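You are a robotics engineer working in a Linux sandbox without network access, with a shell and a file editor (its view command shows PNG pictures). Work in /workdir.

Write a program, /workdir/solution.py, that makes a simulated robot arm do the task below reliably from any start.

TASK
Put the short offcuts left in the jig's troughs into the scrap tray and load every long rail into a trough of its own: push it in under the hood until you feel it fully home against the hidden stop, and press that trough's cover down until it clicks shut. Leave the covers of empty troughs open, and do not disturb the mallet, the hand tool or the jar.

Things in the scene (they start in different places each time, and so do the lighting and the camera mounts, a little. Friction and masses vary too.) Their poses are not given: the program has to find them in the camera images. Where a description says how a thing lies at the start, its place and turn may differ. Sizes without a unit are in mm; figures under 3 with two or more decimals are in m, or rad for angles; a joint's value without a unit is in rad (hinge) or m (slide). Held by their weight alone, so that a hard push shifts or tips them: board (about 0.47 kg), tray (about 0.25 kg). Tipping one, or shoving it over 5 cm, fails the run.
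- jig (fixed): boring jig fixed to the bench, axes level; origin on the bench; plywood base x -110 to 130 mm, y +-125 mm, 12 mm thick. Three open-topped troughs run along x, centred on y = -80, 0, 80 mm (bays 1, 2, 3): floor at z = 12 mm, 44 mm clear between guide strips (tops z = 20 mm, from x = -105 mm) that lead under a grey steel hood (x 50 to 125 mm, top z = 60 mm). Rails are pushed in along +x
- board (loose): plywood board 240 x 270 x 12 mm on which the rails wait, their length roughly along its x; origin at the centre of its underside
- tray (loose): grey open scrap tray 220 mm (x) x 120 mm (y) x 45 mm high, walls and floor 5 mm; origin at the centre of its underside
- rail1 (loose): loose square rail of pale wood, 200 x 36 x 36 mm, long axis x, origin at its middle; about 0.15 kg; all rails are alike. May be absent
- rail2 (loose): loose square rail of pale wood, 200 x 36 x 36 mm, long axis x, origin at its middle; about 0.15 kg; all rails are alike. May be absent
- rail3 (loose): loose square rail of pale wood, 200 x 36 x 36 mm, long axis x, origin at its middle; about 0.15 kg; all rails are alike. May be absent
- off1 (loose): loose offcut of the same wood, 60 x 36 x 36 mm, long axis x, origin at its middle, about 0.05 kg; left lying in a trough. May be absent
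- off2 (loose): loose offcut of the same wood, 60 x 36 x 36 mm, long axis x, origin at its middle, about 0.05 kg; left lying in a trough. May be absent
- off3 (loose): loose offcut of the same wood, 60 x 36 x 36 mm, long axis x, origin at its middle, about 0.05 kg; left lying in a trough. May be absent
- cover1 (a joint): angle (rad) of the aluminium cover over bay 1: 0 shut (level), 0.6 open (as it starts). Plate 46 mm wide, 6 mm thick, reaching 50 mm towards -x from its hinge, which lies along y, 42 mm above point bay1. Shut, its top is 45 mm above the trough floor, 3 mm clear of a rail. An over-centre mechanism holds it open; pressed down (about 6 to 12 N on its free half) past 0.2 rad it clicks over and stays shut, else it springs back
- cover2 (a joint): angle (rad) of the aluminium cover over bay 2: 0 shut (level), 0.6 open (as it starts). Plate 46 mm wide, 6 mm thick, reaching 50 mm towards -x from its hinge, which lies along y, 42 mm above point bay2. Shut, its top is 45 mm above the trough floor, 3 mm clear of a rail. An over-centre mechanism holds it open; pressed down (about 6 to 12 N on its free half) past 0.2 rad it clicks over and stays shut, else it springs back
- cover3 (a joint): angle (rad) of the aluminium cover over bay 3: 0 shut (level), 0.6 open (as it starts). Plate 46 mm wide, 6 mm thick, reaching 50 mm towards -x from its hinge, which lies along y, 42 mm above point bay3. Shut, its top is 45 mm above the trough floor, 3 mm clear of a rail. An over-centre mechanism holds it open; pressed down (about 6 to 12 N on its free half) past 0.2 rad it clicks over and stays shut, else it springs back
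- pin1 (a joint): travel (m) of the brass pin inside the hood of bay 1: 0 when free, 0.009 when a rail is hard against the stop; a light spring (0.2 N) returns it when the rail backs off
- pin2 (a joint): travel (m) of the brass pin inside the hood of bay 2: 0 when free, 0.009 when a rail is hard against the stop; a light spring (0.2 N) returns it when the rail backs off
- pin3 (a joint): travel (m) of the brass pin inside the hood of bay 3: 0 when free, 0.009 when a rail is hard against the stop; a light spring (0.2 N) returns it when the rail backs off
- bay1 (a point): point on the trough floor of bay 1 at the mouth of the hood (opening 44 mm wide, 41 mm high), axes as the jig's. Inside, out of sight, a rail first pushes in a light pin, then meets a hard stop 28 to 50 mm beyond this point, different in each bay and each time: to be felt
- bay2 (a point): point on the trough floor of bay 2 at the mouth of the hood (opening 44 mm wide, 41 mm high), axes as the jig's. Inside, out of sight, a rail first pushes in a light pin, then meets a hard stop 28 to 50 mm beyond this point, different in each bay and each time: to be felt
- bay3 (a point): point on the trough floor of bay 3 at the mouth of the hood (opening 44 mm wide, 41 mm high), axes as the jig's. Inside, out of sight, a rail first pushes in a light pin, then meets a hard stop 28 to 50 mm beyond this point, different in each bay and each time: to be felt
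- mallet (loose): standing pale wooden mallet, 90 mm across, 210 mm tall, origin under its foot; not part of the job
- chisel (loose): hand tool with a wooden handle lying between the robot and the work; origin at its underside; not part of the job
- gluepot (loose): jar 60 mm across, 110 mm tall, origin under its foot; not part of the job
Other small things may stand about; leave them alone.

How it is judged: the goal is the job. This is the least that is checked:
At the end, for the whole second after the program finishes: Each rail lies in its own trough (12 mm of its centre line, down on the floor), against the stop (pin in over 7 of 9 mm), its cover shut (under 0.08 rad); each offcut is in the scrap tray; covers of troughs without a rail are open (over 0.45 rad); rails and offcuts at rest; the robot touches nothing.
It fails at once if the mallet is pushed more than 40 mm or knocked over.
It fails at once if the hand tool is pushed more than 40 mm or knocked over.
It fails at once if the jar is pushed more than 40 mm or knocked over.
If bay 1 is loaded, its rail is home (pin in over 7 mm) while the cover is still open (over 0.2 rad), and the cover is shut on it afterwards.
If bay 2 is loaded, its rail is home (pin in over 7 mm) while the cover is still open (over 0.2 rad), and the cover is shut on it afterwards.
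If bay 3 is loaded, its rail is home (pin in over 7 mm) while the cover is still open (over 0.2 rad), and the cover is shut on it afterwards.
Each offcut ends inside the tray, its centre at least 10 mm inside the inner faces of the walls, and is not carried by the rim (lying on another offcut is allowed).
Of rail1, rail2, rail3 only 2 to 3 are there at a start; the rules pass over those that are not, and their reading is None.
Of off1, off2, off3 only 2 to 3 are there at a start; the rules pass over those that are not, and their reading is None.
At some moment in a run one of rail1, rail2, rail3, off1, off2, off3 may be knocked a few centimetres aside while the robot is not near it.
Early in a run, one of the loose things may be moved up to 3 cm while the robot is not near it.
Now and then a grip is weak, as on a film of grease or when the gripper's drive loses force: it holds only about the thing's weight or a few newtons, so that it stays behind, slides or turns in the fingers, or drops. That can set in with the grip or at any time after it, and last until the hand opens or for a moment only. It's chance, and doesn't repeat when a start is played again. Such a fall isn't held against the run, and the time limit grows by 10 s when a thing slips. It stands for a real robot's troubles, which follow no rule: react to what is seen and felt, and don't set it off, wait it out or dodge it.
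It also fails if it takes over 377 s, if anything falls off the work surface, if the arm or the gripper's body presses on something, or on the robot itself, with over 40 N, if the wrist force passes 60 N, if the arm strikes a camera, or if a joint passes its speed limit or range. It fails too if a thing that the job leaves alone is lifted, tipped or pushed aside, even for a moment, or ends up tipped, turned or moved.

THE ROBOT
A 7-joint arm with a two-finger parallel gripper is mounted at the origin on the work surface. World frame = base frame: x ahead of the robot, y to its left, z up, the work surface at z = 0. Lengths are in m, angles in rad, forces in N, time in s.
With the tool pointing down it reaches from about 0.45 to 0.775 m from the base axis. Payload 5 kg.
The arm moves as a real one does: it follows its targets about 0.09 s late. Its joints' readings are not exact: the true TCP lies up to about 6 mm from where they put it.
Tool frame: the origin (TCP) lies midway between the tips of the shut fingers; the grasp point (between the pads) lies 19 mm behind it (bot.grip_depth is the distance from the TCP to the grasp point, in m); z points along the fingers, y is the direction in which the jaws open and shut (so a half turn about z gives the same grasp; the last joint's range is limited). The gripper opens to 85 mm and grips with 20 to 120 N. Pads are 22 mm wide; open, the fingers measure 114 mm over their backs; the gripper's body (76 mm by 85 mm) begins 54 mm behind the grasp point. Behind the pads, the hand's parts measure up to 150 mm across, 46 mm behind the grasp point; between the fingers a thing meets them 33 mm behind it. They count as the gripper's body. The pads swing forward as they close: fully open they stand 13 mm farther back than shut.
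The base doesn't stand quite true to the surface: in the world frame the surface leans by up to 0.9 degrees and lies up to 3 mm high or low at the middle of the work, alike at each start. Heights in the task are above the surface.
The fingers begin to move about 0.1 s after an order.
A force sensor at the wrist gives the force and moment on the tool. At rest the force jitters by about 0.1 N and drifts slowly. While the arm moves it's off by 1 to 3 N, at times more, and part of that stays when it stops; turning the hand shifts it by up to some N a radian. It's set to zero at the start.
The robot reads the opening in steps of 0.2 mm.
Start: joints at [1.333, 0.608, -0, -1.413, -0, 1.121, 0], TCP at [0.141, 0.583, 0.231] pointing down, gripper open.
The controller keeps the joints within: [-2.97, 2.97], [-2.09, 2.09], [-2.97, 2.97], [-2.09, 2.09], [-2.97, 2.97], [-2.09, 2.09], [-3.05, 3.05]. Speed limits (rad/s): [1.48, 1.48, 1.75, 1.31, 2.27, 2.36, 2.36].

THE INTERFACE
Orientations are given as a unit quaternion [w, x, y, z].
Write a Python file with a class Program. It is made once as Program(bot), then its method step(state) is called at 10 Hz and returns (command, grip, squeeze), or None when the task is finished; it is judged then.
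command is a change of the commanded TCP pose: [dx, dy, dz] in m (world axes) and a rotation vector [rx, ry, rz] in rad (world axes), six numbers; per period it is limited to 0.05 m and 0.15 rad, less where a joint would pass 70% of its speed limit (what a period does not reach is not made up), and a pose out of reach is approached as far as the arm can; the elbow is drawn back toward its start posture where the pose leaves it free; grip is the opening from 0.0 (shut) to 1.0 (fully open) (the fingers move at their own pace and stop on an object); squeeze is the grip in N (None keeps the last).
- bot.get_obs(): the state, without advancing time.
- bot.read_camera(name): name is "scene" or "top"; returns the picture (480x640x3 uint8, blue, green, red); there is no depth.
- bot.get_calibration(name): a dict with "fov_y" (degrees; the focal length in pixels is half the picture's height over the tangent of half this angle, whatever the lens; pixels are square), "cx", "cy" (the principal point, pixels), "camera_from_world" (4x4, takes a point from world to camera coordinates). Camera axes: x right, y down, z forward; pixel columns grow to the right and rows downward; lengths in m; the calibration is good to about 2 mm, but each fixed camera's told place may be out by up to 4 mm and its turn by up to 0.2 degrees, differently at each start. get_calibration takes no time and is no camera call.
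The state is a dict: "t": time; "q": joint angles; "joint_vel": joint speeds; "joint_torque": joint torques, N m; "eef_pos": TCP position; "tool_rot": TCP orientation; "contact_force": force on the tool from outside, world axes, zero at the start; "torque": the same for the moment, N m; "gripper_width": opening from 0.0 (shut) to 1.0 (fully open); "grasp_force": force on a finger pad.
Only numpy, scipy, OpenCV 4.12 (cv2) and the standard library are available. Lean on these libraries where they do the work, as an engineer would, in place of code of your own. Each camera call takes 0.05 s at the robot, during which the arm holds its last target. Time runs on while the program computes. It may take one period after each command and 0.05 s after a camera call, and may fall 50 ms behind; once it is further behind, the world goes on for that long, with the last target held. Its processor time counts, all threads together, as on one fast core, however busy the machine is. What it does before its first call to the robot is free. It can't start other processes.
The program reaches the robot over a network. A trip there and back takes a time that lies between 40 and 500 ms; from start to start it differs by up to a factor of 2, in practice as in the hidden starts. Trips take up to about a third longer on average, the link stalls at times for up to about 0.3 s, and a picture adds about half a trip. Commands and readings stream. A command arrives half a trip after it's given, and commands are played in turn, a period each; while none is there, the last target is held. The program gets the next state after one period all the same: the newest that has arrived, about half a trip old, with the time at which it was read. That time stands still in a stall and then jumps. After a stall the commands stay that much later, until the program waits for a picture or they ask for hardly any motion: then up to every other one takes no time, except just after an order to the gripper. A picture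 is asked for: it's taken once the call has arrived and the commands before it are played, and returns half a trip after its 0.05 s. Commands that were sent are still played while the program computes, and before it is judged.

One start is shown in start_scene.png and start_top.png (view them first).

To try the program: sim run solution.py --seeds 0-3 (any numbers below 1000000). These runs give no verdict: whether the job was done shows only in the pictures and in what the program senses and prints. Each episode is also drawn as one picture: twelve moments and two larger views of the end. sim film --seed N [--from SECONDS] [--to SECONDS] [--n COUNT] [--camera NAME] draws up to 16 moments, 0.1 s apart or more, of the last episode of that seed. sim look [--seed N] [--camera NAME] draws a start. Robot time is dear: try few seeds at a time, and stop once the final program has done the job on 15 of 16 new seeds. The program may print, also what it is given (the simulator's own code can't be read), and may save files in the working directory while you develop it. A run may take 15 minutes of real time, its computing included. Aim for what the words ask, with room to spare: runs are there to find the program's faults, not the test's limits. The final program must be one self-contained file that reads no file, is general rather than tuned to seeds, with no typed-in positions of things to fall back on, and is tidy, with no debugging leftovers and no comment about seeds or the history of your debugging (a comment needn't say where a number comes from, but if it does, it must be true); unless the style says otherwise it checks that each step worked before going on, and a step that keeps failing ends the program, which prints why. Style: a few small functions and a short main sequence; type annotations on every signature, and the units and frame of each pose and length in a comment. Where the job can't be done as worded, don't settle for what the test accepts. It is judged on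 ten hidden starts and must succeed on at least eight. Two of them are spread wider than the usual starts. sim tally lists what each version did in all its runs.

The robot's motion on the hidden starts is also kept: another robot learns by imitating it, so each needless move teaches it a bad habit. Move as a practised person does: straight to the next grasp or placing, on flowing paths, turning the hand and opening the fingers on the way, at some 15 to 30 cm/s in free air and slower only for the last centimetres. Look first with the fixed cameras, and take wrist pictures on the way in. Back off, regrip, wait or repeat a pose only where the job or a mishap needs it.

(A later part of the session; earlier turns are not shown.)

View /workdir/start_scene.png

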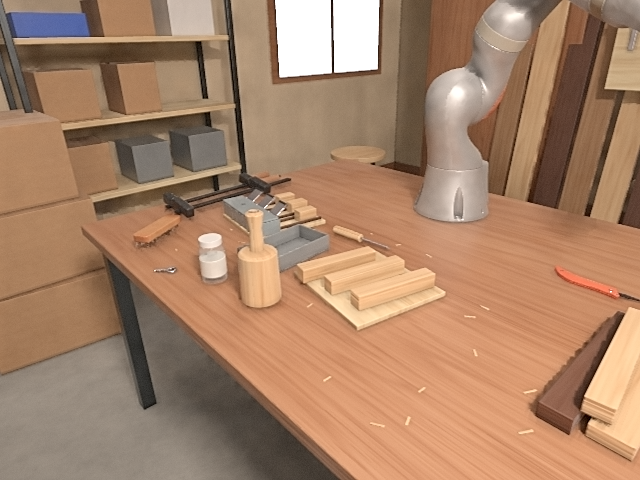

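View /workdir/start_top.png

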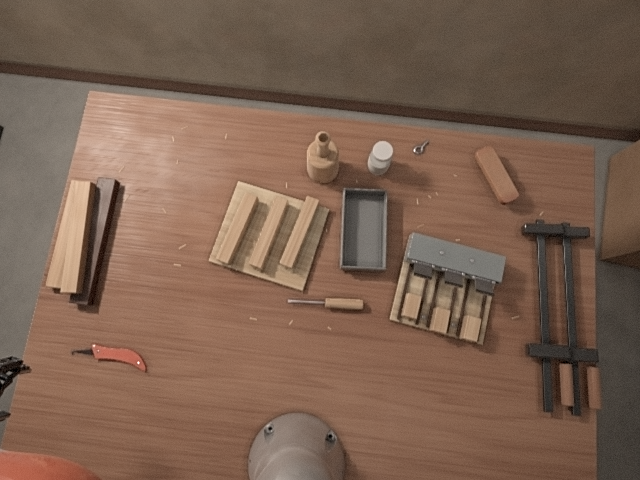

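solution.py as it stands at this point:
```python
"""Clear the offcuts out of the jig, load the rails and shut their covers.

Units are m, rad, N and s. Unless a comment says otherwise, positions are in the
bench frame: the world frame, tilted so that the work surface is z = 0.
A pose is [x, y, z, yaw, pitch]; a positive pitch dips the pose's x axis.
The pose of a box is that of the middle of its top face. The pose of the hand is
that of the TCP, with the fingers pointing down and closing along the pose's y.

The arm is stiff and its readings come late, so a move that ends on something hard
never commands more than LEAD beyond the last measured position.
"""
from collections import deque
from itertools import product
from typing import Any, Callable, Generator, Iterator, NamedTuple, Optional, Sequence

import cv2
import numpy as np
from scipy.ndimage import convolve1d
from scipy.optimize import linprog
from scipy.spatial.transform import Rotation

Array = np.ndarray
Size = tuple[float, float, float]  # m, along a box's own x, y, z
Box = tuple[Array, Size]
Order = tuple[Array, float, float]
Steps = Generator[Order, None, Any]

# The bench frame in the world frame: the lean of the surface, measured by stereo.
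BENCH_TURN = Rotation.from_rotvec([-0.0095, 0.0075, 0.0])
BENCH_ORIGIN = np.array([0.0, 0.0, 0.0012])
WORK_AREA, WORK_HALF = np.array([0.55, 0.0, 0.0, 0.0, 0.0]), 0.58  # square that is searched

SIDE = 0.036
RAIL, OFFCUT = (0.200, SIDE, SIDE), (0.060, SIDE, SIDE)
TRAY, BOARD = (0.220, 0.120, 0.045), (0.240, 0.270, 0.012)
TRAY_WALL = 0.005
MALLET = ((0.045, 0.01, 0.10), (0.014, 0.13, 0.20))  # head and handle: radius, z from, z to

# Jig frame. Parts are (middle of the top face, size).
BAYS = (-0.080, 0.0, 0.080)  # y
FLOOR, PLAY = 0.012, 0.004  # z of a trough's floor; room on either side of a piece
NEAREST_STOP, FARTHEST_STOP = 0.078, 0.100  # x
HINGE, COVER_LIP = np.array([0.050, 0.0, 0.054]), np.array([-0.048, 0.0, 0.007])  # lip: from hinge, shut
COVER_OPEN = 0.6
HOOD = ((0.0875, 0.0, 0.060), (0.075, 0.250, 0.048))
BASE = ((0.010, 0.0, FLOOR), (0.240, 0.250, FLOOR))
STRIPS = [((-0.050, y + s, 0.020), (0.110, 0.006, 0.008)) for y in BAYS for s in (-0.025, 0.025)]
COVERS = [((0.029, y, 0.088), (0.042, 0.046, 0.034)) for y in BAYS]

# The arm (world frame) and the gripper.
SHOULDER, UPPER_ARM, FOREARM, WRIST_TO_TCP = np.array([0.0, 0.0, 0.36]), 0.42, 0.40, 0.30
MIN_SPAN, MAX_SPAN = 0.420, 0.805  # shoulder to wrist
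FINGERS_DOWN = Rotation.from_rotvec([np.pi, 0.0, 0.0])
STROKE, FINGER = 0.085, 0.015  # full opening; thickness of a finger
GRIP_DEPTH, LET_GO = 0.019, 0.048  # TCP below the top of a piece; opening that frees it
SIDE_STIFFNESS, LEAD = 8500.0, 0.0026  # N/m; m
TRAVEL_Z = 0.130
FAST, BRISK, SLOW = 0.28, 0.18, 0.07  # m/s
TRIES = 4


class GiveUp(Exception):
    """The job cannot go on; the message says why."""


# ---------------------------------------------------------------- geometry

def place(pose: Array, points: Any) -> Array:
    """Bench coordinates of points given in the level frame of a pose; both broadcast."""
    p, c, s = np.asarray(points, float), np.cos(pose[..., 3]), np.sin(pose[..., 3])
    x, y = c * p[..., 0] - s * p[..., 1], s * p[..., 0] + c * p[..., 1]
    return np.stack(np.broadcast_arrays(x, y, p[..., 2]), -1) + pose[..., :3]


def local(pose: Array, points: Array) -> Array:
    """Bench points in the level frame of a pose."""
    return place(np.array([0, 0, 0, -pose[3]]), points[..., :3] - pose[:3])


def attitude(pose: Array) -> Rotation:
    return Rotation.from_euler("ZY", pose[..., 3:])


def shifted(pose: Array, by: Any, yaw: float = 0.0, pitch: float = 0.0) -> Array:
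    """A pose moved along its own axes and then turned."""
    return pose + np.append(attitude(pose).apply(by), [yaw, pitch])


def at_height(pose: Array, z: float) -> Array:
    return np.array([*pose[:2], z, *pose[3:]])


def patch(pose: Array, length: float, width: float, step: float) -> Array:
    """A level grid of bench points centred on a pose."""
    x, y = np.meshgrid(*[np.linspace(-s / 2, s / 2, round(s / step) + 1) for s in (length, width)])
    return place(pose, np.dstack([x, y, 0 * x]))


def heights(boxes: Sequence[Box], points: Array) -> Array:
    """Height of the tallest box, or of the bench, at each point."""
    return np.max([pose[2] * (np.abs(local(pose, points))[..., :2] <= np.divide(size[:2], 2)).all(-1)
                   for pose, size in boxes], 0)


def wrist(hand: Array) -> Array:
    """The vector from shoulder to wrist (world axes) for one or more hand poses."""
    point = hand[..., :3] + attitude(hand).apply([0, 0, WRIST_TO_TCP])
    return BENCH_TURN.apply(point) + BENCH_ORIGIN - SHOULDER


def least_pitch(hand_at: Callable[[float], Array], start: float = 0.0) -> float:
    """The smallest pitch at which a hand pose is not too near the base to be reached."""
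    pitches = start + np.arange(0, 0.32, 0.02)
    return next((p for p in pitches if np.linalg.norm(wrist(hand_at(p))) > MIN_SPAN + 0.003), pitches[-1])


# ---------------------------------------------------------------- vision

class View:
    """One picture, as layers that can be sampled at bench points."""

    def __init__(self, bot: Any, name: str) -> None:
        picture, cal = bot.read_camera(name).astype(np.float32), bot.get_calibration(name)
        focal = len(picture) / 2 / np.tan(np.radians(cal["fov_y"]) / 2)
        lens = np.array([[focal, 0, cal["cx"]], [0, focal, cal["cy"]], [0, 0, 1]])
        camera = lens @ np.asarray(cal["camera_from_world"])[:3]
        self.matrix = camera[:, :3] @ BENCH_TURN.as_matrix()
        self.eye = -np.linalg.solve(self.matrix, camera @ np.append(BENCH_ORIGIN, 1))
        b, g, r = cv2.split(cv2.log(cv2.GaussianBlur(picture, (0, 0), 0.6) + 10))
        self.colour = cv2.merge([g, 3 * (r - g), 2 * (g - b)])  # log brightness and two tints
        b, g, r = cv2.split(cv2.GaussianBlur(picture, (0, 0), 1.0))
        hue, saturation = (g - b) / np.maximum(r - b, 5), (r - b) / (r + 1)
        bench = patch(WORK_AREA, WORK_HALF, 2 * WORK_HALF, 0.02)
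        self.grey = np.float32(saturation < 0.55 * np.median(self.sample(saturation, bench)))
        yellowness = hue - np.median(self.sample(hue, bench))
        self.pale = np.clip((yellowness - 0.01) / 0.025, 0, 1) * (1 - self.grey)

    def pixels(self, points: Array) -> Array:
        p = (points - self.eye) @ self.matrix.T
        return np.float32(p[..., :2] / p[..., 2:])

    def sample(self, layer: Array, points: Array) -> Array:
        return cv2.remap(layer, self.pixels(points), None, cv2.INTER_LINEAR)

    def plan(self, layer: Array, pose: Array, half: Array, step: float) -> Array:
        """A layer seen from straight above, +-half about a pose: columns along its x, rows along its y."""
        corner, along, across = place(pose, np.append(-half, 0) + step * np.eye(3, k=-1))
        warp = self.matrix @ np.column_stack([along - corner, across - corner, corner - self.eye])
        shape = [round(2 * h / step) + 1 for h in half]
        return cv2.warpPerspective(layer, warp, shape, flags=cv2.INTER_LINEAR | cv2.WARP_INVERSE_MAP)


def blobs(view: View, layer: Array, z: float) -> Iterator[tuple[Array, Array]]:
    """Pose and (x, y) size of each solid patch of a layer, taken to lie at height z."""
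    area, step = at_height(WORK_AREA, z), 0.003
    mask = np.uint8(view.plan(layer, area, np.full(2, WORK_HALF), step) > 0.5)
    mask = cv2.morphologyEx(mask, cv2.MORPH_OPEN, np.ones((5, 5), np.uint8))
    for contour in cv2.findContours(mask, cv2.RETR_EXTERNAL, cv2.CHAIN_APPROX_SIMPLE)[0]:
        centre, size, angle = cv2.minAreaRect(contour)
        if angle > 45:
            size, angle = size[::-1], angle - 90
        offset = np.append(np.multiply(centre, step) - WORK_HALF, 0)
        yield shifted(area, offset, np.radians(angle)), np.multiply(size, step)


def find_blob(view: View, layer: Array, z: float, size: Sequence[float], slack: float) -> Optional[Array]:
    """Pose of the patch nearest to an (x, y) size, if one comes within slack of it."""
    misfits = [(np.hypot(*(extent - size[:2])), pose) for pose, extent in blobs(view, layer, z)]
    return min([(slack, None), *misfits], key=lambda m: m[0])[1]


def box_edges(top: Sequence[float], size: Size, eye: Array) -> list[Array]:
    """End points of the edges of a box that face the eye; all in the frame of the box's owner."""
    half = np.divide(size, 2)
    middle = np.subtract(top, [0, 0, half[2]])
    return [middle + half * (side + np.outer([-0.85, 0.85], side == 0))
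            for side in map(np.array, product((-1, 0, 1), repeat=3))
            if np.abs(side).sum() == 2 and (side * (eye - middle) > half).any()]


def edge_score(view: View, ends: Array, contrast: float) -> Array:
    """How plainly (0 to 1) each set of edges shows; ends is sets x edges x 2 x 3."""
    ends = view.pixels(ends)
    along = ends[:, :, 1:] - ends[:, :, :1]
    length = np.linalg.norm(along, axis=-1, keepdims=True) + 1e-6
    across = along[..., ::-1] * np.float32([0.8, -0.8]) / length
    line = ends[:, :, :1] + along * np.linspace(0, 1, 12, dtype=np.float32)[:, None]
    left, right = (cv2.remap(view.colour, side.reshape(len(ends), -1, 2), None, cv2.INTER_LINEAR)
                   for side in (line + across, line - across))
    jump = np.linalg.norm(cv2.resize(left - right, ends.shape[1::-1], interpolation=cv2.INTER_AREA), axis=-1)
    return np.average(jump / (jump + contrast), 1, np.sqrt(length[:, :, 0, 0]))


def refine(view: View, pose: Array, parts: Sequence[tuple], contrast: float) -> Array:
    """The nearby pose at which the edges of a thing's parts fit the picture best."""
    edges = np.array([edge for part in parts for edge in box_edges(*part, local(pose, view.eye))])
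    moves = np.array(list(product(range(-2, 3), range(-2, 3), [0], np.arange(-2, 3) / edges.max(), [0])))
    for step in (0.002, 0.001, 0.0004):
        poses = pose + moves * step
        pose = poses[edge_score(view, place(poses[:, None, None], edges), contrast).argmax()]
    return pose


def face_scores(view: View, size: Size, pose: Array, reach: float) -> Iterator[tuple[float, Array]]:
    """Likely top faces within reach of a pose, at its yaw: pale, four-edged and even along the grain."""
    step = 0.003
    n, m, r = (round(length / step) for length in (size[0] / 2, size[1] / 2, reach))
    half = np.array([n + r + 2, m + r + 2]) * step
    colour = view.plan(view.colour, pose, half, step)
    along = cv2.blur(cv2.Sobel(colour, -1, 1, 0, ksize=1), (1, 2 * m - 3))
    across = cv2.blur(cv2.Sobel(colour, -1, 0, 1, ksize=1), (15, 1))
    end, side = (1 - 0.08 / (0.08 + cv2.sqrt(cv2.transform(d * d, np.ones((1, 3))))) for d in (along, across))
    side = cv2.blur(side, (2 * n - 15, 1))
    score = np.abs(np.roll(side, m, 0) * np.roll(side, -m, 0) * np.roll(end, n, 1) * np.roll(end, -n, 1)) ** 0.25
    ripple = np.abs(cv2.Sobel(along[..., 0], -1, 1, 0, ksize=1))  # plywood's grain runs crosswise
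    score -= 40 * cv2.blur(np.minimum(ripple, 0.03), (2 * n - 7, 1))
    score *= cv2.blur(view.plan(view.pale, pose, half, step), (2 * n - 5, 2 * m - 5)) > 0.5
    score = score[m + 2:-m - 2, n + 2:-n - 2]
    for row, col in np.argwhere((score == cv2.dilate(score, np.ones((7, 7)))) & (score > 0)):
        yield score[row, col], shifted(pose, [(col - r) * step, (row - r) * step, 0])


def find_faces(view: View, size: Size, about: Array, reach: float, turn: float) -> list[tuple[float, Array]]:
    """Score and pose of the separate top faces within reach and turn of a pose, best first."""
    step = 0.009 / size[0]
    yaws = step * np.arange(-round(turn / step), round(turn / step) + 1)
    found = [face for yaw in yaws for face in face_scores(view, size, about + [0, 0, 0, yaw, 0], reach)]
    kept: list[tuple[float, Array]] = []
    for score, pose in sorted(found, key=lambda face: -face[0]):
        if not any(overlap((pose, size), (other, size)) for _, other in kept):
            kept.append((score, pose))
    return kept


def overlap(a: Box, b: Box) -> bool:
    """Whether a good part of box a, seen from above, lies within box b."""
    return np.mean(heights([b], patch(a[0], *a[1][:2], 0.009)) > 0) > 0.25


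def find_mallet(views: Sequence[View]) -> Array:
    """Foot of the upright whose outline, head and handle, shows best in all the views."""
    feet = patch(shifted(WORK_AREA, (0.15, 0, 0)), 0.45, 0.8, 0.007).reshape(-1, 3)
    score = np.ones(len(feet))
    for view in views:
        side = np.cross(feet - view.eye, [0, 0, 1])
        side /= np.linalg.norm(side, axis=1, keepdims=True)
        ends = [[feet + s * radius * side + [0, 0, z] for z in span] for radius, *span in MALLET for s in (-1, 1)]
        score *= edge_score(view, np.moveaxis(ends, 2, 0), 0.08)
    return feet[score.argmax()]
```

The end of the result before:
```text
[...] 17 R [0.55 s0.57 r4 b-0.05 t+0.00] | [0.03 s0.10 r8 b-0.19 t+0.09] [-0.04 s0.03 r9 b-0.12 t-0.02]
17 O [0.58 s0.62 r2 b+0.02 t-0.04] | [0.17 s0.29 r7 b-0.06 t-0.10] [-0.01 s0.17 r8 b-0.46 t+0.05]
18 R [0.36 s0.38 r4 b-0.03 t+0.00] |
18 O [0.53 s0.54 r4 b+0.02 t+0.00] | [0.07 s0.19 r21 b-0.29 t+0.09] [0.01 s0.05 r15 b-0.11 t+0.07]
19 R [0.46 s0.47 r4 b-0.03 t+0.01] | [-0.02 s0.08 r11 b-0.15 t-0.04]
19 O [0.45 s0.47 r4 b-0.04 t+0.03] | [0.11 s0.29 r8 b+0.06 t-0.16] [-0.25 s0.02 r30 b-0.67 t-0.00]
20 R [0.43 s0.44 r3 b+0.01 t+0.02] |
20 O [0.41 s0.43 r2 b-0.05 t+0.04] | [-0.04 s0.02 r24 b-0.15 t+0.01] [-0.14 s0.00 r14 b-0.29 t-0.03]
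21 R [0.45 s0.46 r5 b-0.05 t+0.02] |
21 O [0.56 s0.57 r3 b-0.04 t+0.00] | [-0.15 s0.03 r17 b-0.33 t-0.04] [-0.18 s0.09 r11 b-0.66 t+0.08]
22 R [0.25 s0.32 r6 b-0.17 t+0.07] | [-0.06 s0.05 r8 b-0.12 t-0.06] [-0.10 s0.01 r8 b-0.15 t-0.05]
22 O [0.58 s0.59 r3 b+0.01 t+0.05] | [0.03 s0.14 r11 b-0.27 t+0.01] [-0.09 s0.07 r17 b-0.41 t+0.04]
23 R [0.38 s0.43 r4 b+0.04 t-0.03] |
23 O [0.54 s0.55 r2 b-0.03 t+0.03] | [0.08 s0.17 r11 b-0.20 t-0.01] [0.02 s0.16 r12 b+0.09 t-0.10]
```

```bash
cd /workdir; python3 - <<'E'
s=open('solution.py').read()
a=s.index("def find_faces");b=s.index("def overlap")
s=s[:a]+'''def face_colour(view: View, size: Size, pose: Array) -> Array:
    return view.sample(view.colour, patch(pose, size[0] - 0.018, size[1] - 0.015, 0.005)).mean((0, 1))


def find_faces(view: View, size: Size, about: Array, reach: float, turn: float,
               colour: Optional[Array] = None) -> list[tuple[float, Array]]:
    """Score and pose of the separate top faces within reach and turn of a pose, best first.

    A face loses score for differing from the colour given, or else from that of the plainest face.
    """
    step = 0.009 / size[0]
    yaws = step * np.arange(-round(turn / step), round(turn / step) + 1)
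    found = [face for yaw in yaws for face in face_scores(view, size, np.append(about[:3], [about[3] + yaw, 0]), reach)]
    kept: list[tuple[float, Array]] = []
    for score, pose in sorted(found, key=lambda face: -face[0]):
        if all((np.abs(local(other, pose)) > np.multiply(size, 0.8)).any() for _, other in kept):
            colour = face_colour(view, size, pose) if colour is None else colour
            brighter, redder, _ = face_colour(view, size, pose) - colour
            kept.append((score - 0.4 * abs(brighter) + min(redder, 0), pose))
    return sorted(kept, key=lambda face: -face[0])


'''+s[b:]
s=s.replace("from itertools","from dataclasses import dataclass\nfrom itertools")
s+='''

def find_jig(view: View) -> Array:
    """Pose of the jig's origin, from the grey patch of hood and covers and then from its edges."""
    hood = find_blob(view, view.grey, HOOD[0][2], (0.110, 0.255), 0.05)
    if hood is None:
        raise GiveUp("the jig is not to be seen")
    jig = refine(view, at_height(shifted(hood, (-0.073, 0, 0)), 0), [HOOD, BASE], 0.3)
    return refine(view, jig, [HOOD, BASE, *STRIPS], 0.3)


# ---------------------------------------------------------------- what lies where

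@dataclass(eq=False)
class Piece:
    """A rail or an offcut that has yet to be put in its place."""
    size: Size
    pose: Array
    score: float  # how plainly it showed at the start
    colour: Array
    fresh: bool = True  # it was seen in the latest picture
    astray: bool = False  # it is only known to be somewhere around its pose


class Scene:
    """The things on the bench, kept up to date from the top camera."""

    def __init__(self, bot: Any) -> None:
        self.bot = bot
        view = View(bot, "top")
        self.mallet = find_mallet([view, View(bot, "scene")])
        self.jig = find_jig(view)
        self.tray = find_blob(view, view.grey, TRAY[2], TRAY, 0.04)
        self.board = find_blob(view, view.pale, BOARD[2], np.add(BOARD, 0.015), 0.07)
        if self.tray is None or self.board is None:
            raise GiveUp("the tray or the board is not to be seen")
        rails = find_faces(view, RAIL, np.append(self.board[:2], [BOARD[2] + SIDE, 0, 0]), 0.15, 1.2)
        faces = find_faces(view, OFFCUT, shifted(self.jig, (-0.05, 0, FLOOR + SIDE)), 0.09, 0)
        offcuts = [face for i, face in enumerate(faces)
                   if self.bay_of(face[1]) not in [None, *(self.bay_of(pose) for _, pose in faces[:i])]]
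        if min(len(rails), len(offcuts)) < 2:
            raise GiveUp("fewer than two rails or two offcuts are to be seen")
        self.todo = [Piece(size, pose, score, face_colour(view, size, pose))
                     for size, found, least in ((RAIL, rails, 0.15), (OFFCUT, offcuts, 0.24))
                     for i, (score, pose) in enumerate(found[:3]) if i < 2 or score > least]
        self.scrap: list[Array] = []  # poses of the offcuts in the tray, tray frame
        self.loaded: dict[float, float] = {}  # bay y -> x of its rail's front end, jig frame

    def bay_of(self, pose: Array) -> Optional[float]:
        """The y (jig frame) of the trough in which a piece lies, if it does."""
        x, y, z = local(self.jig, pose)
        aligned = abs(np.sin(pose[3] - self.jig[3])) < 0.2 and abs(z - FLOOR - SIDE) < 0.004 and -0.12 < x < 0.05
        return next((bay for bay in BAYS if aligned and abs(y - bay) < 0.008), None)

    def boxes(self, without: Optional[Piece]) -> list[Box]:
        """Everything a piece can rest on or a finger can meet."""
        length, width, height = TRAY
        tray = [((0, 0, TRAY_WALL - height), TRAY)]
        for s in (-0.5, 0.5):
            tray += [((s * (length - TRAY_WALL), 0, 0), (2 * TRAY_WALL, width, height)),
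                     ((0, s * (width - TRAY_WALL), 0), (length, 2 * TRAY_WALL, height))]
        rails = [((x - RAIL[0] / 2, y, FLOOR + SIDE), RAIL) for y, x in self.loaded.items()]
        return ([(shifted(self.jig, top), size) for top, size in (BASE, HOOD, *STRIPS, *COVERS, *rails)]
                + [(shifted(self.tray, top), size) for top, size in tray]
                + [(shifted(self.tray, pose[:3], pose[3]), OFFCUT) for pose in self.scrap]
                + [(p.pose, p.size) for p in self.todo if p is not without and not p.astray]
                + [(self.board, BOARD)])

    def look(self, hand: Array) -> None:
        """Take a picture and update whatever the arm, with the hand at that pose, does not hide."""
        view = View(self.bot, "top")
        tray = find_blob(view, view.grey, TRAY[2], TRAY, 0.02)
        if tray is not None and np.linalg.norm((tray - self.tray)[:2]) < 0.06:
            self.tray = tray
        for piece in sorted(self.todo, key=lambda p: p.astray):
            piece.fresh = not hidden(view, hand, (piece.pose, piece.size))
            if piece.fresh:
                self.track(view, piece)

    def track(self, view: View, piece: Piece) -> None:
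        """Find a piece again, where it was or else farther afield; it is astray if it does not show."""
        others = [box for box in self.boxes(piece) if box[1] == piece.size]
        searches = [(0.18, np.pi / 2, 0.15)] if piece.astray else [(0.006, 0.05, 0.8 * piece.score), (0.06, 0.7, 0.1)]
        for reach, turn, least in searches:
            faces = [(score - 0.15 * np.linalg.norm((pose - piece.pose)[:2]) / reach, pose)
                     for score, pose in find_faces(view, piece.size, piece.pose, reach, turn, piece.colour)
                     if score > least and not any(overlap((pose, piece.size), box) for box in others)]
            if faces:
                pose = max(faces, key=lambda face: face[0])[1]
                moved = piece.astray or np.linalg.norm((pose - piece.pose)[:2]) > 0.01
                piece.pose = self.settled(view, piece, pose) if moved else np.append(pose[:4], piece.pose[4])
                break
        piece.astray = not faces
        inside = np.abs(local(self.tray, patch(piece.pose, *piece.size[:2], SIDE))) < np.divide(TRAY, (2, 2, 1))
        if faces and piece.size == OFFCUT and inside.all():
            self.todo.remove(piece)
            self.scrap.append(np.append(local(self.tray, piece.pose), piece.pose[3] - self.tray[3]))

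    def settled(self, view: View, piece: Piece, seen: Array) -> Array:
        """The lowest pose along the line of sight at which a piece rests on what is under it."""
        boxes = self.boxes(piece)
        for z in np.arange(SIDE, TRAVEL_Z, 0.004):
            pose = np.append(view.eye + (seen[:3] - view.eye) * (z - view.eye[2]) / (seen[2] - view.eye[2]), seen[3:])
            under = patch(pose, piece.size[0] - 0.008, SIDE - 0.008, 0.005).reshape(-1, 3)
            plane = np.column_stack([local(pose, under)[:, :2], np.ones(len(under))])
            slope, _, bottom = linprog([0, 0, 1], -plane, -heights(boxes, under), bounds=(-1, 1)).x
            if bottom + SIDE < z + 0.003:
                break
        return np.array([*pose[:2], bottom + SIDE * np.hypot(1, slope), pose[3], -np.arctan(slope)])


def hidden(view: View, hand: Array, box: Box) -> bool:
    """Whether the arm, taken as a chain of balls, stands between the camera and part of a box."""
    reach = wrist(hand)
    span = np.linalg.norm(reach)
    up = np.cross(np.cross(reach, [0, 0, 1]), reach)
    along = (span ** 2 + UPPER_ARM ** 2 - FOREARM ** 2) / (2 * span)
    elbow = along * reach / span + np.sqrt(max(UPPER_ARM ** 2 - along ** 2, 0)) * up / np.linalg.norm(up)
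    joints = np.column_stack([[SHOULDER, SHOULDER + elbow, SHOULDER + reach, hand[:3]], [0.09, 0.10, 0.075, 0.04]])
    balls = np.linspace(joints[:-1], joints[1:], 8).reshape(-1, 4)  # x, y, z, radius
    rays = patch(box[0], *box[1][:2], SIDE).reshape(-1, 1, 3) - view.eye
    miss = np.linalg.norm(np.cross(rays, balls[:, :3] - view.eye), axis=-1) / np.linalg.norm(rays, axis=-1)
    return bool((miss < balls[:, 3]).any())


# ---------------------------------------------------------------- motion

class Way(NamedTuple):
    """A hand pose to pass through, the speed (m/s) towards it and the opening (m) to take up on that leg."""
    pose: Array
    speed: float
    opening: Optional[float] = None


class Arm:
    """The robot's readings in the bench frame, and its moves as generators of orders."""

    def __init__(self, state: dict) -> None:
        self.bias = np.zeros(3)  # where the arm finds a point, less where the camera sees it
        self.calibrated = False
        self.forces: deque[Array] = deque(maxlen=12)
        self.read(state)
        turn = BENCH_TURN.inv() * Rotation.from_quat(np.roll(state["tool_rot"], -1)) * FINGERS_DOWN
        self.pose, self.turn = np.append(self.position, turn.as_euler("ZYX")[:2]), turn  # as commanded
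        self.opening, self.squeeze = STROKE, 20.0

    def read(self, state: dict) -> None:
        self.position = BENCH_TURN.inv().apply(state["eef_pos"] - BENCH_ORIGIN) - self.bias
        self.force = np.array(state["contact_force"])
        self.forces.append(self.force)
        self.width, self.pad_force = state["gripper_width"] * STROKE, state["grasp_force"]

    def empty(self) -> bool:
        return self.width < SIDE - 0.008

    def jolt(self) -> Array:
        """The force that has come on within the last half second or so."""
        return self.force - np.median(self.forces, 0)

    def order(self, pose: Array) -> Order:
        turn = attitude(pose)
        change = BENCH_TURN.apply([(pose - self.pose)[:3], (turn * self.turn.inv()).as_rotvec()])
        self.pose, self.turn = pose, turn
        return change.ravel(), self.opening / STROKE, self.squeeze

    def wait(self, periods: int, until: Callable[[], bool] = bool) -> Steps:
        for _ in range(periods):
            if until():
                break
            yield self.order(self.pose)

    def move(self, ways: Sequence[Way], stop: Callable[[], bool] = bool) -> Steps:
        """Flow through the ways with rounded corners; False if stop() cut the move short."""
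        corners, n = np.array([self.pose, *(way.pose for way in ways)]), 20
        path = np.vstack([self.pose, *np.linspace(corners[:-1], corners[1:], n + 1, axis=1)[:, 1:]])
        reach = wrist(path)
        span, radius = np.clip(np.linalg.norm(reach, axis=1), MIN_SPAN, MAX_SPAN), np.hypot(*reach.T[:2])
        path[:, :2] += reach[:, :2] * (np.sqrt(span ** 2 - reach[:, 2] ** 2) / radius - 1)[:, None]
        elbow = np.arccos((span ** 2 - UPPER_ARM ** 2 - FOREARM ** 2) / (2 * UPPER_ARM * FOREARM))
        steps = np.abs(np.diff(path, axis=0))
        spans = np.max([np.linalg.norm(steps[:, :3], axis=1) / np.repeat([way.speed for way in ways], n),
                        steps[:, 3] / 0.8, steps[:, 4] / 0.5, np.abs(np.diff(elbow)) / 0.8], 0)
        times = np.append(0, np.cumsum(spans))
        ticks = np.arange(-0.1, times[-1] + 0.3, 0.1)
        poses = np.column_stack([np.interp(ticks, times, column) for column in path.T])
        for tick, pose in zip(ticks, convolve1d(poses, [0.1, 0.25, 0.3, 0.25, 0.1], axis=0, mode="nearest")):
            if stop():
                return False
            opening = ways[np.searchsorted(times[n:-1:n], tick)].opening
            self.opening = self.opening if opening is None else opening
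            yield self.order(pose)
        return True

    def feel(self, direction: Array, distance: float, limit: float, free: Array,
             adjust: Callable[[Array], Array] = np.array) -> Steps:
        """Creep along a direction until the force against it, less the free-air force, passes a limit.

        False if nothing is met within the distance. adjust may alter each pose in other directions.
        """
        start = self.pose[:3] @ direction
        for _ in range(100):
            if (free - self.force) @ direction > limit:
                return True
            if self.position @ direction > start + distance:
                break
            step = np.clip((self.position - self.pose[:3]) @ direction + LEAD, 0, 0.0009)
            yield self.order(adjust(self.pose + np.append(step * direction, [0, 0])))
        return False


# ---------------------------------------------------------------- the job

class Grip(NamedTuple):
    """How a piece sits in the hand: TCP ahead of its middle (m), and the hand's pitch against it (rad)."""
    ahead: float
    lean: float

    def hand(self, piece: Array) -> Array:
        return shifted(piece, (self.ahead, 0, -GRIP_DEPTH), pitch=self.lean)


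def rail_grip(lean: float) -> Grip:
    """A grip just far enough behind a rail's middle for the hand to stay clear of the open cover."""
    return Grip(-0.030 - 0.1 * lean, lean)


def rail_at(jig: Array, bay: float, x: float, lift: float, pitch: float) -> Array:
    """Pose of a rail whose lower front edge is at x (jig frame), lift above a trough's floor."""
    return shifted(shifted(jig, (x, bay, FLOOR + lift), pitch=pitch), (-RAIL[0] / 2, 0, SIDE))


def finger_room(scene: Scene, piece: Piece, hand: Array) -> Array:
    """The free width to the right and to the left of a piece, at a hand pose on it."""
    gaps = np.arange(0.004, 0.05, 0.002)
    x, y = np.meshgrid(np.linspace(-0.016, 0.016, 7), SIDE / 2 + gaps)
    points = place(hand, np.array([np.dstack([x, s * y, 0 * x]) for s in (-1, 1)]))
    blocked = (heights(scene.boxes(piece), points) > hand[2] - 0.004).any(-1)
    return np.where(blocked, gaps, gaps[-1]).min(-1)


def close_fingers(arm: Arm, scene: Scene, squeeze: float) -> Steps:
    """Grip, looking round while the fingers move; False if there is nothing between them."""
    arm.opening, arm.squeeze = 0.0, squeeze
    yield from arm.wait(1)
    scene.look(arm.pose)
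    yield from arm.wait(10, lambda: arm.pad_force > squeeze / 2 or arm.empty())
    return not arm.empty()


def open_fingers(arm: Arm) -> Steps:
    arm.opening = max(LET_GO, arm.width + 0.008)
    yield from arm.wait(3)


def pick(arm: Arm, scene: Scene, piece: Piece, grip: Grip, squeeze: float) -> Steps:
    """Go to a piece and grip it; returns the force read in free air there, or None if it was missed."""
    hand = grip.hand(piece.pose)
    room = finger_room(scene, piece, hand)
    right, left = np.clip((room - FINGER) / 2, 0.003, 0.016)
    hand = shifted(hand, (0, (left - right) / 2, 0))
    clear = max(0.11, hand[2] + 0.05)
    yield from arm.move([Way(at_height(arm.pose, max(arm.pose[2], clear)), BRISK),
                         Way(at_height(hand, clear), FAST, SIDE + left + right),
                         Way(at_height(hand, hand[2] + 0.025), BRISK), Way(hand, SLOW)])
    free = np.median(list(arm.forces)[-3:], 0)
    return free if (yield from close_fingers(arm, scene, squeeze)) else None


def feel_trough(arm: Arm, scene: Scene, bay: float, free: Array) -> Steps:
    """Touch a guide strip with the offcut in hand, to learn the sideways error between arm and camera."""
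    left = attitude(scene.jig).apply([0, 1, 0])
    yield arm.order(at_height(arm.pose, arm.pose[2] + 0.001))
    towards = -left if (arm.force - free) @ left > 3 else left
    if (yield from arm.feel(towards, 2.5 * PLAY, 4, free)):
        press = (free - arm.force) @ towards
        beyond = PLAY + press / (3 * SIDE_STIFFNESS) + max(arm.width - SIDE, 0) / 2
        error = left * (local(scene.jig, arm.position - beyond * towards)[1] - bay)
        arm.bias, arm.pose, arm.calibrated = arm.bias + error, arm.pose - np.append(error, [0, 0]), True
        yield arm.order(arm.pose + np.append(left * (bay - local(scene.jig, arm.pose)[1]), [0, 0]))


def tray_slot(scene: Scene) -> Array:
    """Pose (tray frame) for the next offcut: the lowest of three places in a row, the handiest first."""
    slots = []
    for x in (-0.067, 0.0, 0.067):
        pose = shifted(scene.tray, (x, 0, 0))
        z = heights(scene.boxes(None), patch(pose, OFFCUT[0], LET_GO + 2 * FINGER, 0.005)).max()
        slots.append((round(z, 3), abs(np.hypot(*pose[:2]) - 0.56), x))
    z, _, x = min(slots)
    return np.array([x, 0, z + SIDE - TRAY[2], 0])


def scrap_offcut(arm: Arm, scene: Scene, piece: Piece) -> Steps:
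    """Move an offcut to the tray; False if it was missed or lost on the way."""
    bay = scene.bay_of(piece.pose)
    x, _, z = local(scene.jig, piece.pose)
    back = 0.0  # how far it has to be drawn back to rise past its cover
    if bay is not None:
        piece.pose, back = shifted(scene.jig, (x, bay, z)), max(x + 0.036, 0)
    ends = piece.pose, shifted(scene.tray, tray_slot(scene)[:3])
    grip = Grip(-min(back, 0.02), max(least_pitch(lambda lean: Grip(0, lean).hand(end)) for end in ends))
    free = yield from pick(arm, scene, piece, grip, 20)
    if free is None:
        return False
    if bay is not None and not arm.calibrated:
        yield from feel_trough(arm, scene, bay, free)
    slot = tray_slot(scene)
    out = arm.pose + np.append(attitude(scene.jig).apply([-back, 0, 0.004]), [0, 0])
    down = grip.hand(shifted(scene.tray, slot[:3] + [0, 0, 0.006]))
    if not (yield from arm.move([Way(out, SLOW), Way(at_height(out, TRAVEL_Z), BRISK),
                                 Way(at_height(down, TRAVEL_Z - 0.01), FAST),
                                 Way(at_height(down, down[2] + 0.02), BRISK), Way(down, SLOW)], arm.empty)):
        return False
    scene.todo.remove(piece)
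    scene.scrap.append(slot)
    arm.opening = LET_GO
    yield from arm.wait(1)
    scene.look(arm.pose)
    return True


def round_mallet(scene: Scene, grip: Grip, start: Array, end: Array) -> Array:
    """A hand pose between two others, drawn towards the base until the rail passes well clear of the mallet."""
    for retreat in np.arange(0, 0.2, 0.02):
        via = (2 * start + end) / 3 - [retreat, 0, 0, 0, 0]
        hands = np.linspace([start, via], [via, end], 15).reshape(-1, 1, 5)
        rail = place(hands, np.outer(np.linspace(0, RAIL[0] / 2 - grip.ahead, 5), [1, 0, 0]))
        distance = np.linalg.norm((rail - scene.mallet)[..., :2], axis=-1)
        if distance.min() > min(0.13, distance[0].min() - 0.003):
            break
    return via


def insert_rail(arm: Arm, scene: Scene, bay: float, grip: Grip) -> Steps:
    """Carry the rail in hand to a trough and slide it in nose first, tail clear of whatever lies behind.

    False if the rail is lost. If its nose meets the floor early it has shifted in the fingers:
    it is then laid down in the trough and gripped afresh.
    """
    def hand(x: float, lift: float, pitch: float) -> Array:
        return grip.hand(rail_at(scene.jig, bay, x, lift, pitch))

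    def reachable(x: float, lift: float, pitch: float) -> Array:
        return hand(x, lift, least_pitch(lambda p: hand(x, lift, p), pitch))

    def upset() -> bool:
        return arm.empty() or (mouth[2] + 0.008 < arm.position[2] < 0.11 and arm.jolt()[2] > 3.5
                               and np.linalg.norm(arm.position[:2] - dip[:2]) < 0.06)

    entry, dip, mouth = reachable(-0.012, 0.025, 0.16), reachable(0.022, 0.003, 0.16), hand(0.045, 0.0005, 0.03)
    start, end = at_height(arm.pose, max(TRAVEL_Z, arm.pose[2] + 0.05)), at_height(entry, TRAVEL_Z + 0.01)
    via = round_mallet(scene, grip, start, end)
    inside = Way(hand(NEAREST_STOP - 0.009, 0.0005, 0.03), 0.05)
    if (yield from arm.move([Way(start, BRISK), Way(via, FAST), Way(end, FAST), Way(entry, BRISK),
                             Way(dip, SLOW), Way(mouth, 0.03), inside], upset)):
        return True
    ways = [Way(pose, SLOW) for pose in (entry, dip) if pose[2] < arm.pose[2]]
    if not (yield from arm.move([*ways, Way(hand(0.04, 0.003, 0.11), 0.03)], arm.empty)):
        return False
    yield from arm.feel(np.array([0, 0, -1.0]), 0.014, 12, arm.force)
    return (yield from regrip(arm, scene, hand(0.04, 0, 0)))


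def regrip(arm: Arm, scene: Scene, hand: Array) -> Steps:
    """Let go of a rail that lies in its trough and grip it at another hand pose, just off the floor."""
    yield from open_fingers(arm)
    yield from arm.move([Way(hand, SLOW)])
    held = yield from close_fingers(arm, scene, 40)
    yield from arm.move([Way(at_height(hand, hand[2] + 0.001), SLOW)])
    return held


def push_home(arm: Arm, scene: Scene, grip: Grip) -> Steps:
    """Push the rail in hand along its trough until it is felt against the stop, and let go.

    Returns the x (jig frame) of its front end, or None if it could not be felt home.
    """
    ahead, left, _ = attitude(scene.jig).apply(np.eye(3))
    lever = RAIL[0] / 2 - grip.ahead

    def give_way(pose: Array) -> Array:
        """Lower the rail's tail until it is level or borne by the floor, and yield to the guide strips."""
        force = arm.force - free
        sink = -0.001 if force[2] > 8 else 0.0015 * (force[2] < 4 and pose[4] - grip.lean > 0.008)
        aside = 0.0002 * np.sign(force @ left) * (abs(force @ left) > 4)
        return pose + np.append(aside * left - [0, 0, sink * lever], [0, -sink])

    for _ in range(TRIES):
        free = np.median(list(arm.forces)[-5:], 0)
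        distance = FARTHEST_STOP + 0.01 - lever - local(scene.jig, arm.pose)[0]
        stopped = yield from arm.feel(ahead, distance, 10, free, give_way)
        front = local(scene.jig, arm.position)[0] + lever
        if stopped:
            yield arm.order(arm.pose + np.append(ahead * ((arm.position - arm.pose[:3]) @ ahead), [0, 0]))
            yield from open_fingers(arm)
            return front if front > NEAREST_STOP - 0.012 else None
        bay = local(scene.jig, arm.pose)[1]
        if arm.empty() or not (yield from regrip(arm, scene, grip.hand(rail_at(scene.jig, bay, NEAREST_STOP, 0, 0)))):
            break
    return None


def shut_cover(arm: Arm, scene: Scene, bay: float) -> Steps:
    """Press a cover's lip down along its arc with shut fingers until it is felt to click away from them."""
    def lip(angle: float, above: float) -> Array:
        return shifted(scene.jig, HINGE + Rotation.from_euler("y", angle).apply(COVER_LIP) + [0, bay, above])

    def note() -> bool:
        readings.append((arm.position[2], arm.force[2]))
        return False

    for _ in range(TRIES):
        readings: list[tuple[float, float]] = []  # TCP height, upward force
        over = lip(COVER_OPEN, 0.022)
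        yield from arm.move([Way(at_height(arm.pose, max(arm.pose[2], 0.06)), BRISK),
                             Way(at_height(arm.pose, over[2]), BRISK, 0.0), Way(over, BRISK),
                             Way(lip(COVER_OPEN, 0.005), SLOW), Way(lip(COVER_OPEN, 0), 0.025),
                             Way(lip(0.45, 0), 0.025), Way(lip(0.25, 0), 0.025)], note)
        z, force = np.transpose(readings[np.argmax(readings, 0)[0]:])
        free = np.median(force[:3])
        touch = np.argmax(force > free + 3)
        if touch == 0:
            continue
        error = np.clip(z[touch - 1:touch + 1].mean() - lip(COVER_OPEN, 0)[2], -0.006, 0.006)
        for angle in (0.14, 0.10, 0.06):
            yield from arm.move([Way(lip(angle, error), 0.025)])
            yield from arm.wait(7, lambda: arm.force[2] < free + 1.5)
            if arm.force[2] < free + 1.5:
                return
    raise GiveUp("a cover does not click shut")


def free_bays(scene: Scene, piece: Optional[Piece]) -> list[float]:
    """The troughs that hold nothing (but that piece), farthest from the base first."""
    boxes = scene.boxes(piece)
    lanes = {bay: shifted(scene.jig, (-0.08, bay, 0)) for bay in BAYS}
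    free = [bay for bay, lane in lanes.items() if heights(boxes, patch(lane, 0.17, 0.07, 0.005)).max() < 0.03]
    return sorted(free, key=lambda bay: -np.hypot(*lanes[bay][:2]))


def load_rail(arm: Arm, scene: Scene, piece: Piece) -> Steps:
    """Load a rail into a free trough and shut the cover; False if the rail was missed, lost or jammed."""
    bay = free_bays(scene, piece)[0]
    ends = piece.pose, rail_at(scene.jig, bay, 0.04, 0, 0)
    grip = rail_grip(max(least_pitch(lambda lean: rail_grip(lean).hand(end)) for end in ends))
    if (yield from pick(arm, scene, piece, grip, 40)) is None or not (yield from insert_rail(arm, scene, bay, grip)):
        return False
    front = yield from push_home(arm, scene, grip)
    if front is None:
        return False
    scene.todo.remove(piece)
    scene.loaded[bay] = front
    yield from shut_cover(arm, scene, bay)
    if scene.todo and all(p.size == RAIL for p in scene.todo):
        scene.look(arm.pose)
    return True


def search(arm: Arm, scene: Scene, piece: Piece) -> Steps:
    """Swing the arm out of the camera's way, to one side and if need be the other, to find a piece again."""
    bearing = np.arctan2(piece.pose[1], piece.pose[0])
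    for swing in np.copysign(0.85, bearing) * np.array([-1, 1]):
        aside = np.array([0.5 * np.cos(bearing + swing), 0.5 * np.sin(bearing + swing), 0.16, scene.jig[3], 0])
        yield from arm.move([Way(at_height(arm.pose, max(arm.pose[2], TRAVEL_Z)), BRISK), Way(aside, FAST)])
        scene.look(arm.pose)
        if not piece.astray:
            return
    raise GiveUp("a rail or an offcut has gone out of sight")


def next_piece(arm: Arm, scene: Scene) -> Piece:
    """Offcuts leave the jig on the way out to the board and rails come on the way back."""
    def from_jig(pose: Array) -> float:
        return np.linalg.norm((pose - scene.jig)[:2])

    def cramped(piece: Piece) -> float:
        return -min(*finger_room(scene, piece, rail_grip(0).hand(piece.pose)), 0.03)

    offcuts = [p for p in scene.todo if p.size == OFFCUT]
    rails = [p for p in scene.todo if p.size == RAIL and free_bays(scene, p)]
    if offcuts and (not rails or len(scene.scrap) <= len(scene.loaded) or not arm.calibrated):
        return max(offcuts, key=lambda p: abs(p.pose[1]))
    if not rails:
        raise GiveUp("no trough is free for the next rail")
    return min(rails, key=lambda p: (cramped(p), not p.fresh, from_jig(p.pose)))


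def job(arm: Arm, bot: Any) -> Steps:
    scene = Scene(bot)
    failures: list[Piece] = []
    while scene.todo:
        astray = [p for p in scene.todo if p.astray]
        if astray:
            yield from search(arm, scene, astray[0])
            continue
        piece = next_piece(arm, scene)
        if np.cos(piece.pose[3] - scene.jig[3]) < 0:
            piece.pose = np.append(piece.pose[:3], [piece.pose[3] - np.copysign(np.pi, piece.pose[3]), -piece.pose[4]])
        if not (yield from (load_rail if piece.size == RAIL else scrap_offcut)(arm, scene, piece)):
            failures.append(piece)
            if failures.count(piece) == TRIES:
                raise GiveUp(f"the same {'rail' if piece.size == RAIL else 'offcut'} failed {TRIES} times")
            piece.pose, piece.astray = np.append(arm.position[:2], [FLOOR + SIDE, scene.jig[3], 0]), True
    yield from arm.move([Way(at_height(arm.pose, TRAVEL_Z), BRISK)])


class Program:
    def __init__(self, bot: Any) -> None:
        self.arm = Arm(bot.get_obs())
        self.orders = job(self.arm, bot)

    def step(self, state: dict) -> Optional[Order]:
        self.arm.read(state)
        try:
            return next(self.orders, None)
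        except GiveUp as reason:
            print(f"Stopped: {reason}.")
            return None
'''
s=s.replace("+ LEAD, 0, 0.0009)","+ lead, 0, lead / 3)").replace("        start = self.pose[:3] @ direction\n","        start, lead = self.pose[:3] @ direction, np.linalg.norm(LEAD * direction)\n")
s=s.replace("SIDE_STIFFNESS, LEAD = 8500.0, 0.0026  # N/m; m","LEAD = np.array([0.0026, 0.0026, 0.0009])  # along x, y, z: about 30 N on something hard\nSIDE_GIVE = 4e-5  # m/N that the measured TCP moves on when the fingers are held up sideways").replace("press / (3 * SIDE_STIFFNESS)","press * SIDE_GIVE")
s=s.replace("> 0) > 0.25","> 0) > 0.5").replace("Whether a good part","Whether most")
open('solution.py','w').write(s)
E
cat > hook.py <<'E'

# ---- dev logging
import pickle as _pk, os as _os
np.set_printoptions(precision=1,suppress=True,linewidth=200)
_L={'rows':[],'pics':[],'ev':[]};_S={'t':0}
def _say(*a):
    m=f"{_S['t']:.1f} "+' '.join(map(str,a));_L['ev'].append(m);_out(('ev',m))
def _out(x):
    if 'f' in _S:_pk.dump(x,_S['f']);_S['f'].flush()
def _wrap(n):
    f=globals()[n]
    def g(*a,**k):
        _say('>',n);r=yield from f(*a,**k);_say('<',n,np.round(r*1e3,1) if isinstance(r,float) else r,*(['bias',a[0].bias*1e3] if n=='feel_trough' else []));return r
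    globals()[n]=g
for _n in 'pick feel_trough scrap_offcut insert_rail regrip push_home shut_cover load_rail search'.split():_wrap(_n)
_look=Scene.look;_init=Scene.__init__
def _d(p):return ('R' if p.size==RAIL else 'O')+str(p.pose*[1e3,1e3,1e3,57.3,57.3])
def look(s,h,*a):
    old={p:(p.pose.copy(),p.astray) for p in s.todo};t=s.tray.copy();r=_look(s,h,*a)
    for p,(q,a) in old.items():
        if p.astray or a or np.abs((p.pose-q)*[1,1,1,.05,.05]).max()>.007:_say('MOVED',_d(p),(p.pose-q)*[1e3,1e3,1e3,57,57],'astray',a,p.astray)
    for p in s.todo:
        if p not in old:_say('NEW',_d(p))
    if np.abs(t-s.tray)[:2].max()>.004:_say('MOVED tray',(s.tray-t)*[1e3,1e3,1e3,57,57])
    _say('look',''.join(('R' if p.size==RAIL else 'O') if p.fresh else '-' for p in s.todo),'tray' if (t!=s.tray).any() else '');return r
def init(s,b):
    _init(s,b);_S['scene']=s;_say('INIT jig',s.jig*[1e3,1e3,1,57,1],*[_d(p)+f'{p.score:.2f}' for p in s.todo]);_out(('jig',s.jig))
Scene.look=look;Scene.__init__=init
class _Bot:
    def __init__(s,b):s.b=b
    def __getattr__(s,n):return getattr(s.b,n)
    def read_camera(s,n):
        im=s.b.read_camera(n)
        if 'f' not in _S:
            k=int(im.astype(np.int64).sum());print('KEY',k);_S['f']=open(f'logs/k{k}.pkl','wb')
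        _out(('pic',_S['t'],n,im,s.b.get_calibration(n),_S['arm'].pose));return im
_P=Program
class Program(_P):
    def __init__(s,b):super().__init__(_Bot(b));_S['arm']=s.arm
    def step(s,st):
        _S['t']=st['t'];r=super().step(st);a=s.arm
        _out(('row',np.r_[st['t'],a.pose,a.position,a.force,st['torque'],a.width,a.pad_force,st['q']]))
        return r
E
cat > dev.py <<'E'
import sys,subprocess,re,os,pickle,numpy as np
def read(s):
    f=open(f'logs/s{s}.pkl','rb');o=[]
    try:
        while 1:o.append(pickle.load(f))
    except Exception:return o
def rows(s,a,b):
    from solution import local
    np.set_printoptions(precision=1,suppress=True,linewidth=200,floatmode='fixed')
    L=read(s);j=[x[1] for x in L if x[0]=='jig'][0];z=j*[0,0,0,1,0]
    for x in L:
        if x[0]=='ev' and a<=float(x[1].split()[0])<=b:print(x[1])
        if x[0]=='row' and a<=x[1][0]<=b:
            r=x[1];print(f'{r[0]:.2f}',local(j,r[1:4])*1e3,f'{r[5]:.3f}',local(j,r[6:9])*1e3,'F',local(z,r[9:12]),f'Ty {local(z,r[12:15])[1]:.2f} w{r[15]*1e3:.1f} {r[16]:.0f}')
if __name__=='__main__':
    if sys.argv[1]=='rows':rows(sys.argv[2],*map(float,sys.argv[3:]));sys.exit()
    os.makedirs('logs',exist_ok=True)
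    open('devsol.py','w').write(open('solution.py').read()+open('hook.py').read()+(open(os.environ['X']).read() if 'X' in os.environ else ''))
    t=subprocess.run(['sim','run','devsol.py','--seeds',sys.argv[1]],capture_output=True,text=True);t=t.stdout+t.stderr
    for blk in re.split(r'(?=^seed \d+:)',t,flags=re.M):
        print('\n'.join(l.replace('(forces smoothed over 0.04 s; joint_speed as a share of its limit)','') for l in blk.splitlines() if not re.match(r'\s*(KEY|printed)',l)))
        m=re.match(r'seed (\d+):.*?KEY (\d+)',blk,re.S)
        if m:
            os.rename(f'logs/k{m[2]}.pkl',f'logs/s{m[1]}.pkl')
            for x in read(m[1]):
                if x[0]=='ev' and (len(sys.argv)>2 or re.search('MOVED|NEW|bias|False|> (regrip|search)|< push|pick None',x[1])):print('     ',x[1])
E
python3 dev.py 0 v
```

```text

seed 0: ran (77.88 s, 0.38 s of it while the program computed)
  peaks : {'wrist_N': 27.48, 'joint_speed': 0.61}
seed 0 drawn, picture: /workdir/pics/film_30_0.png
1 run
      0.0 INIT jig [571.2 271.8   0.   -8.5   0. ] R[ 485.6 -199.9   48.    25.8    0. ]0.53 R[ 426.3 -118.6   48.    25.8    0. ]0.43 R[ 498.4 -283.1   48.    23.2    0. ]0.43 O[509.9 281.   48.   -8.6   0. ]0.64 O[479.6 200.7  48.   -8.6   0. ]0.55 O[504.2 363.8  48.   -8.6   0. ]0.44
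      0.0 > scrap_offcut
      0.0 > pick
      3.9 MOVED O[509.9 281.   48.   -8.6   0. ] [0. 0. 0. 0. 0.] astray False True
      3.9 look RRROO- tray
      4.5 < pick [ 0.5 -1.  -0.7]
      4.5 > feel_trough
      5.2 < feel_trough None bias [-0.4 -2.5  0. ]
      8.4 MOVED O[509.9 281.   48.   -8.6   0. ] [0. 0. 0. 0. 0.] astray True False
      8.4 look R-ROO 
      8.4 < scrap_offcut True
      8.4 > load_rail
      8.4 > pick
      11.4 look ---OO tray
      11.9 < pick [ 0.1 -0.6 -0.9]
      11.9 > insert_rail
      17.3 < insert_rail True
      17.3 > push_home
      21.0 < push_home 85.8
      21.0 > shut_cover
      23.8 < shut_cover None
      23.8 < load_rail True
      23.8 > scrap_offcut
      23.8 > pick
      25.7 look RR-- tray
      26.3 < pick [ 0.7 -1.5 -0.7]
      27.1 < scrap_offcut False
      27.1 > search
      29.2 MOVED O[513.3 281.2  48.    0.    0. ] [3.  0.  0.  8.5 0. ] astray True False
      29.2 look --OO tray
      29.2 < search None
      29.2 > scrap_offcut
      29.2 > pick
      32.7 look RR-- tray
      33.3 < pick [ 0.3 -1.3 -0.6]
      36.3 look -R- 
      36.3 < scrap_offcut True
      36.3 > load_rail
      36.3 > pick
      39.8 MOVED O[476.2 201.2  48.  -17.2   0. ] [-0.9 -2.9  0.  -8.5  0. ] astray False False
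      39.8 look --O tray
      40.3 < pick [ 0.7 -0.1 -0.5]
      40.3 > insert_rail
      45.6 < insert_rail True
      45.6 > push_home
      52.2 < push_home 97.2
      52.2 > shut_cover
      55.2 < shut_cover None
      55.2 < load_rail True
      55.2 > scrap_offcut
      55.2 > pick
      57.2 look R- tray
      57.7 < pick [ 0.5 -0.7 -0.4]
      60.9 look - 
      60.9 < scrap_offcut True
      60.9 > load_rail
      60.9 > pick
      64.6 look - 
      65.1 < pick [ 0.3 -0.1 -0.4]
      65.1 > insert_rail
      69.7 < insert_rail True
      69.7 > push_home
      72.5 < push_home 78.5
      72.5 > shut_cover
      75.5 < shut_cover None
      75.5 < load_rail True
```

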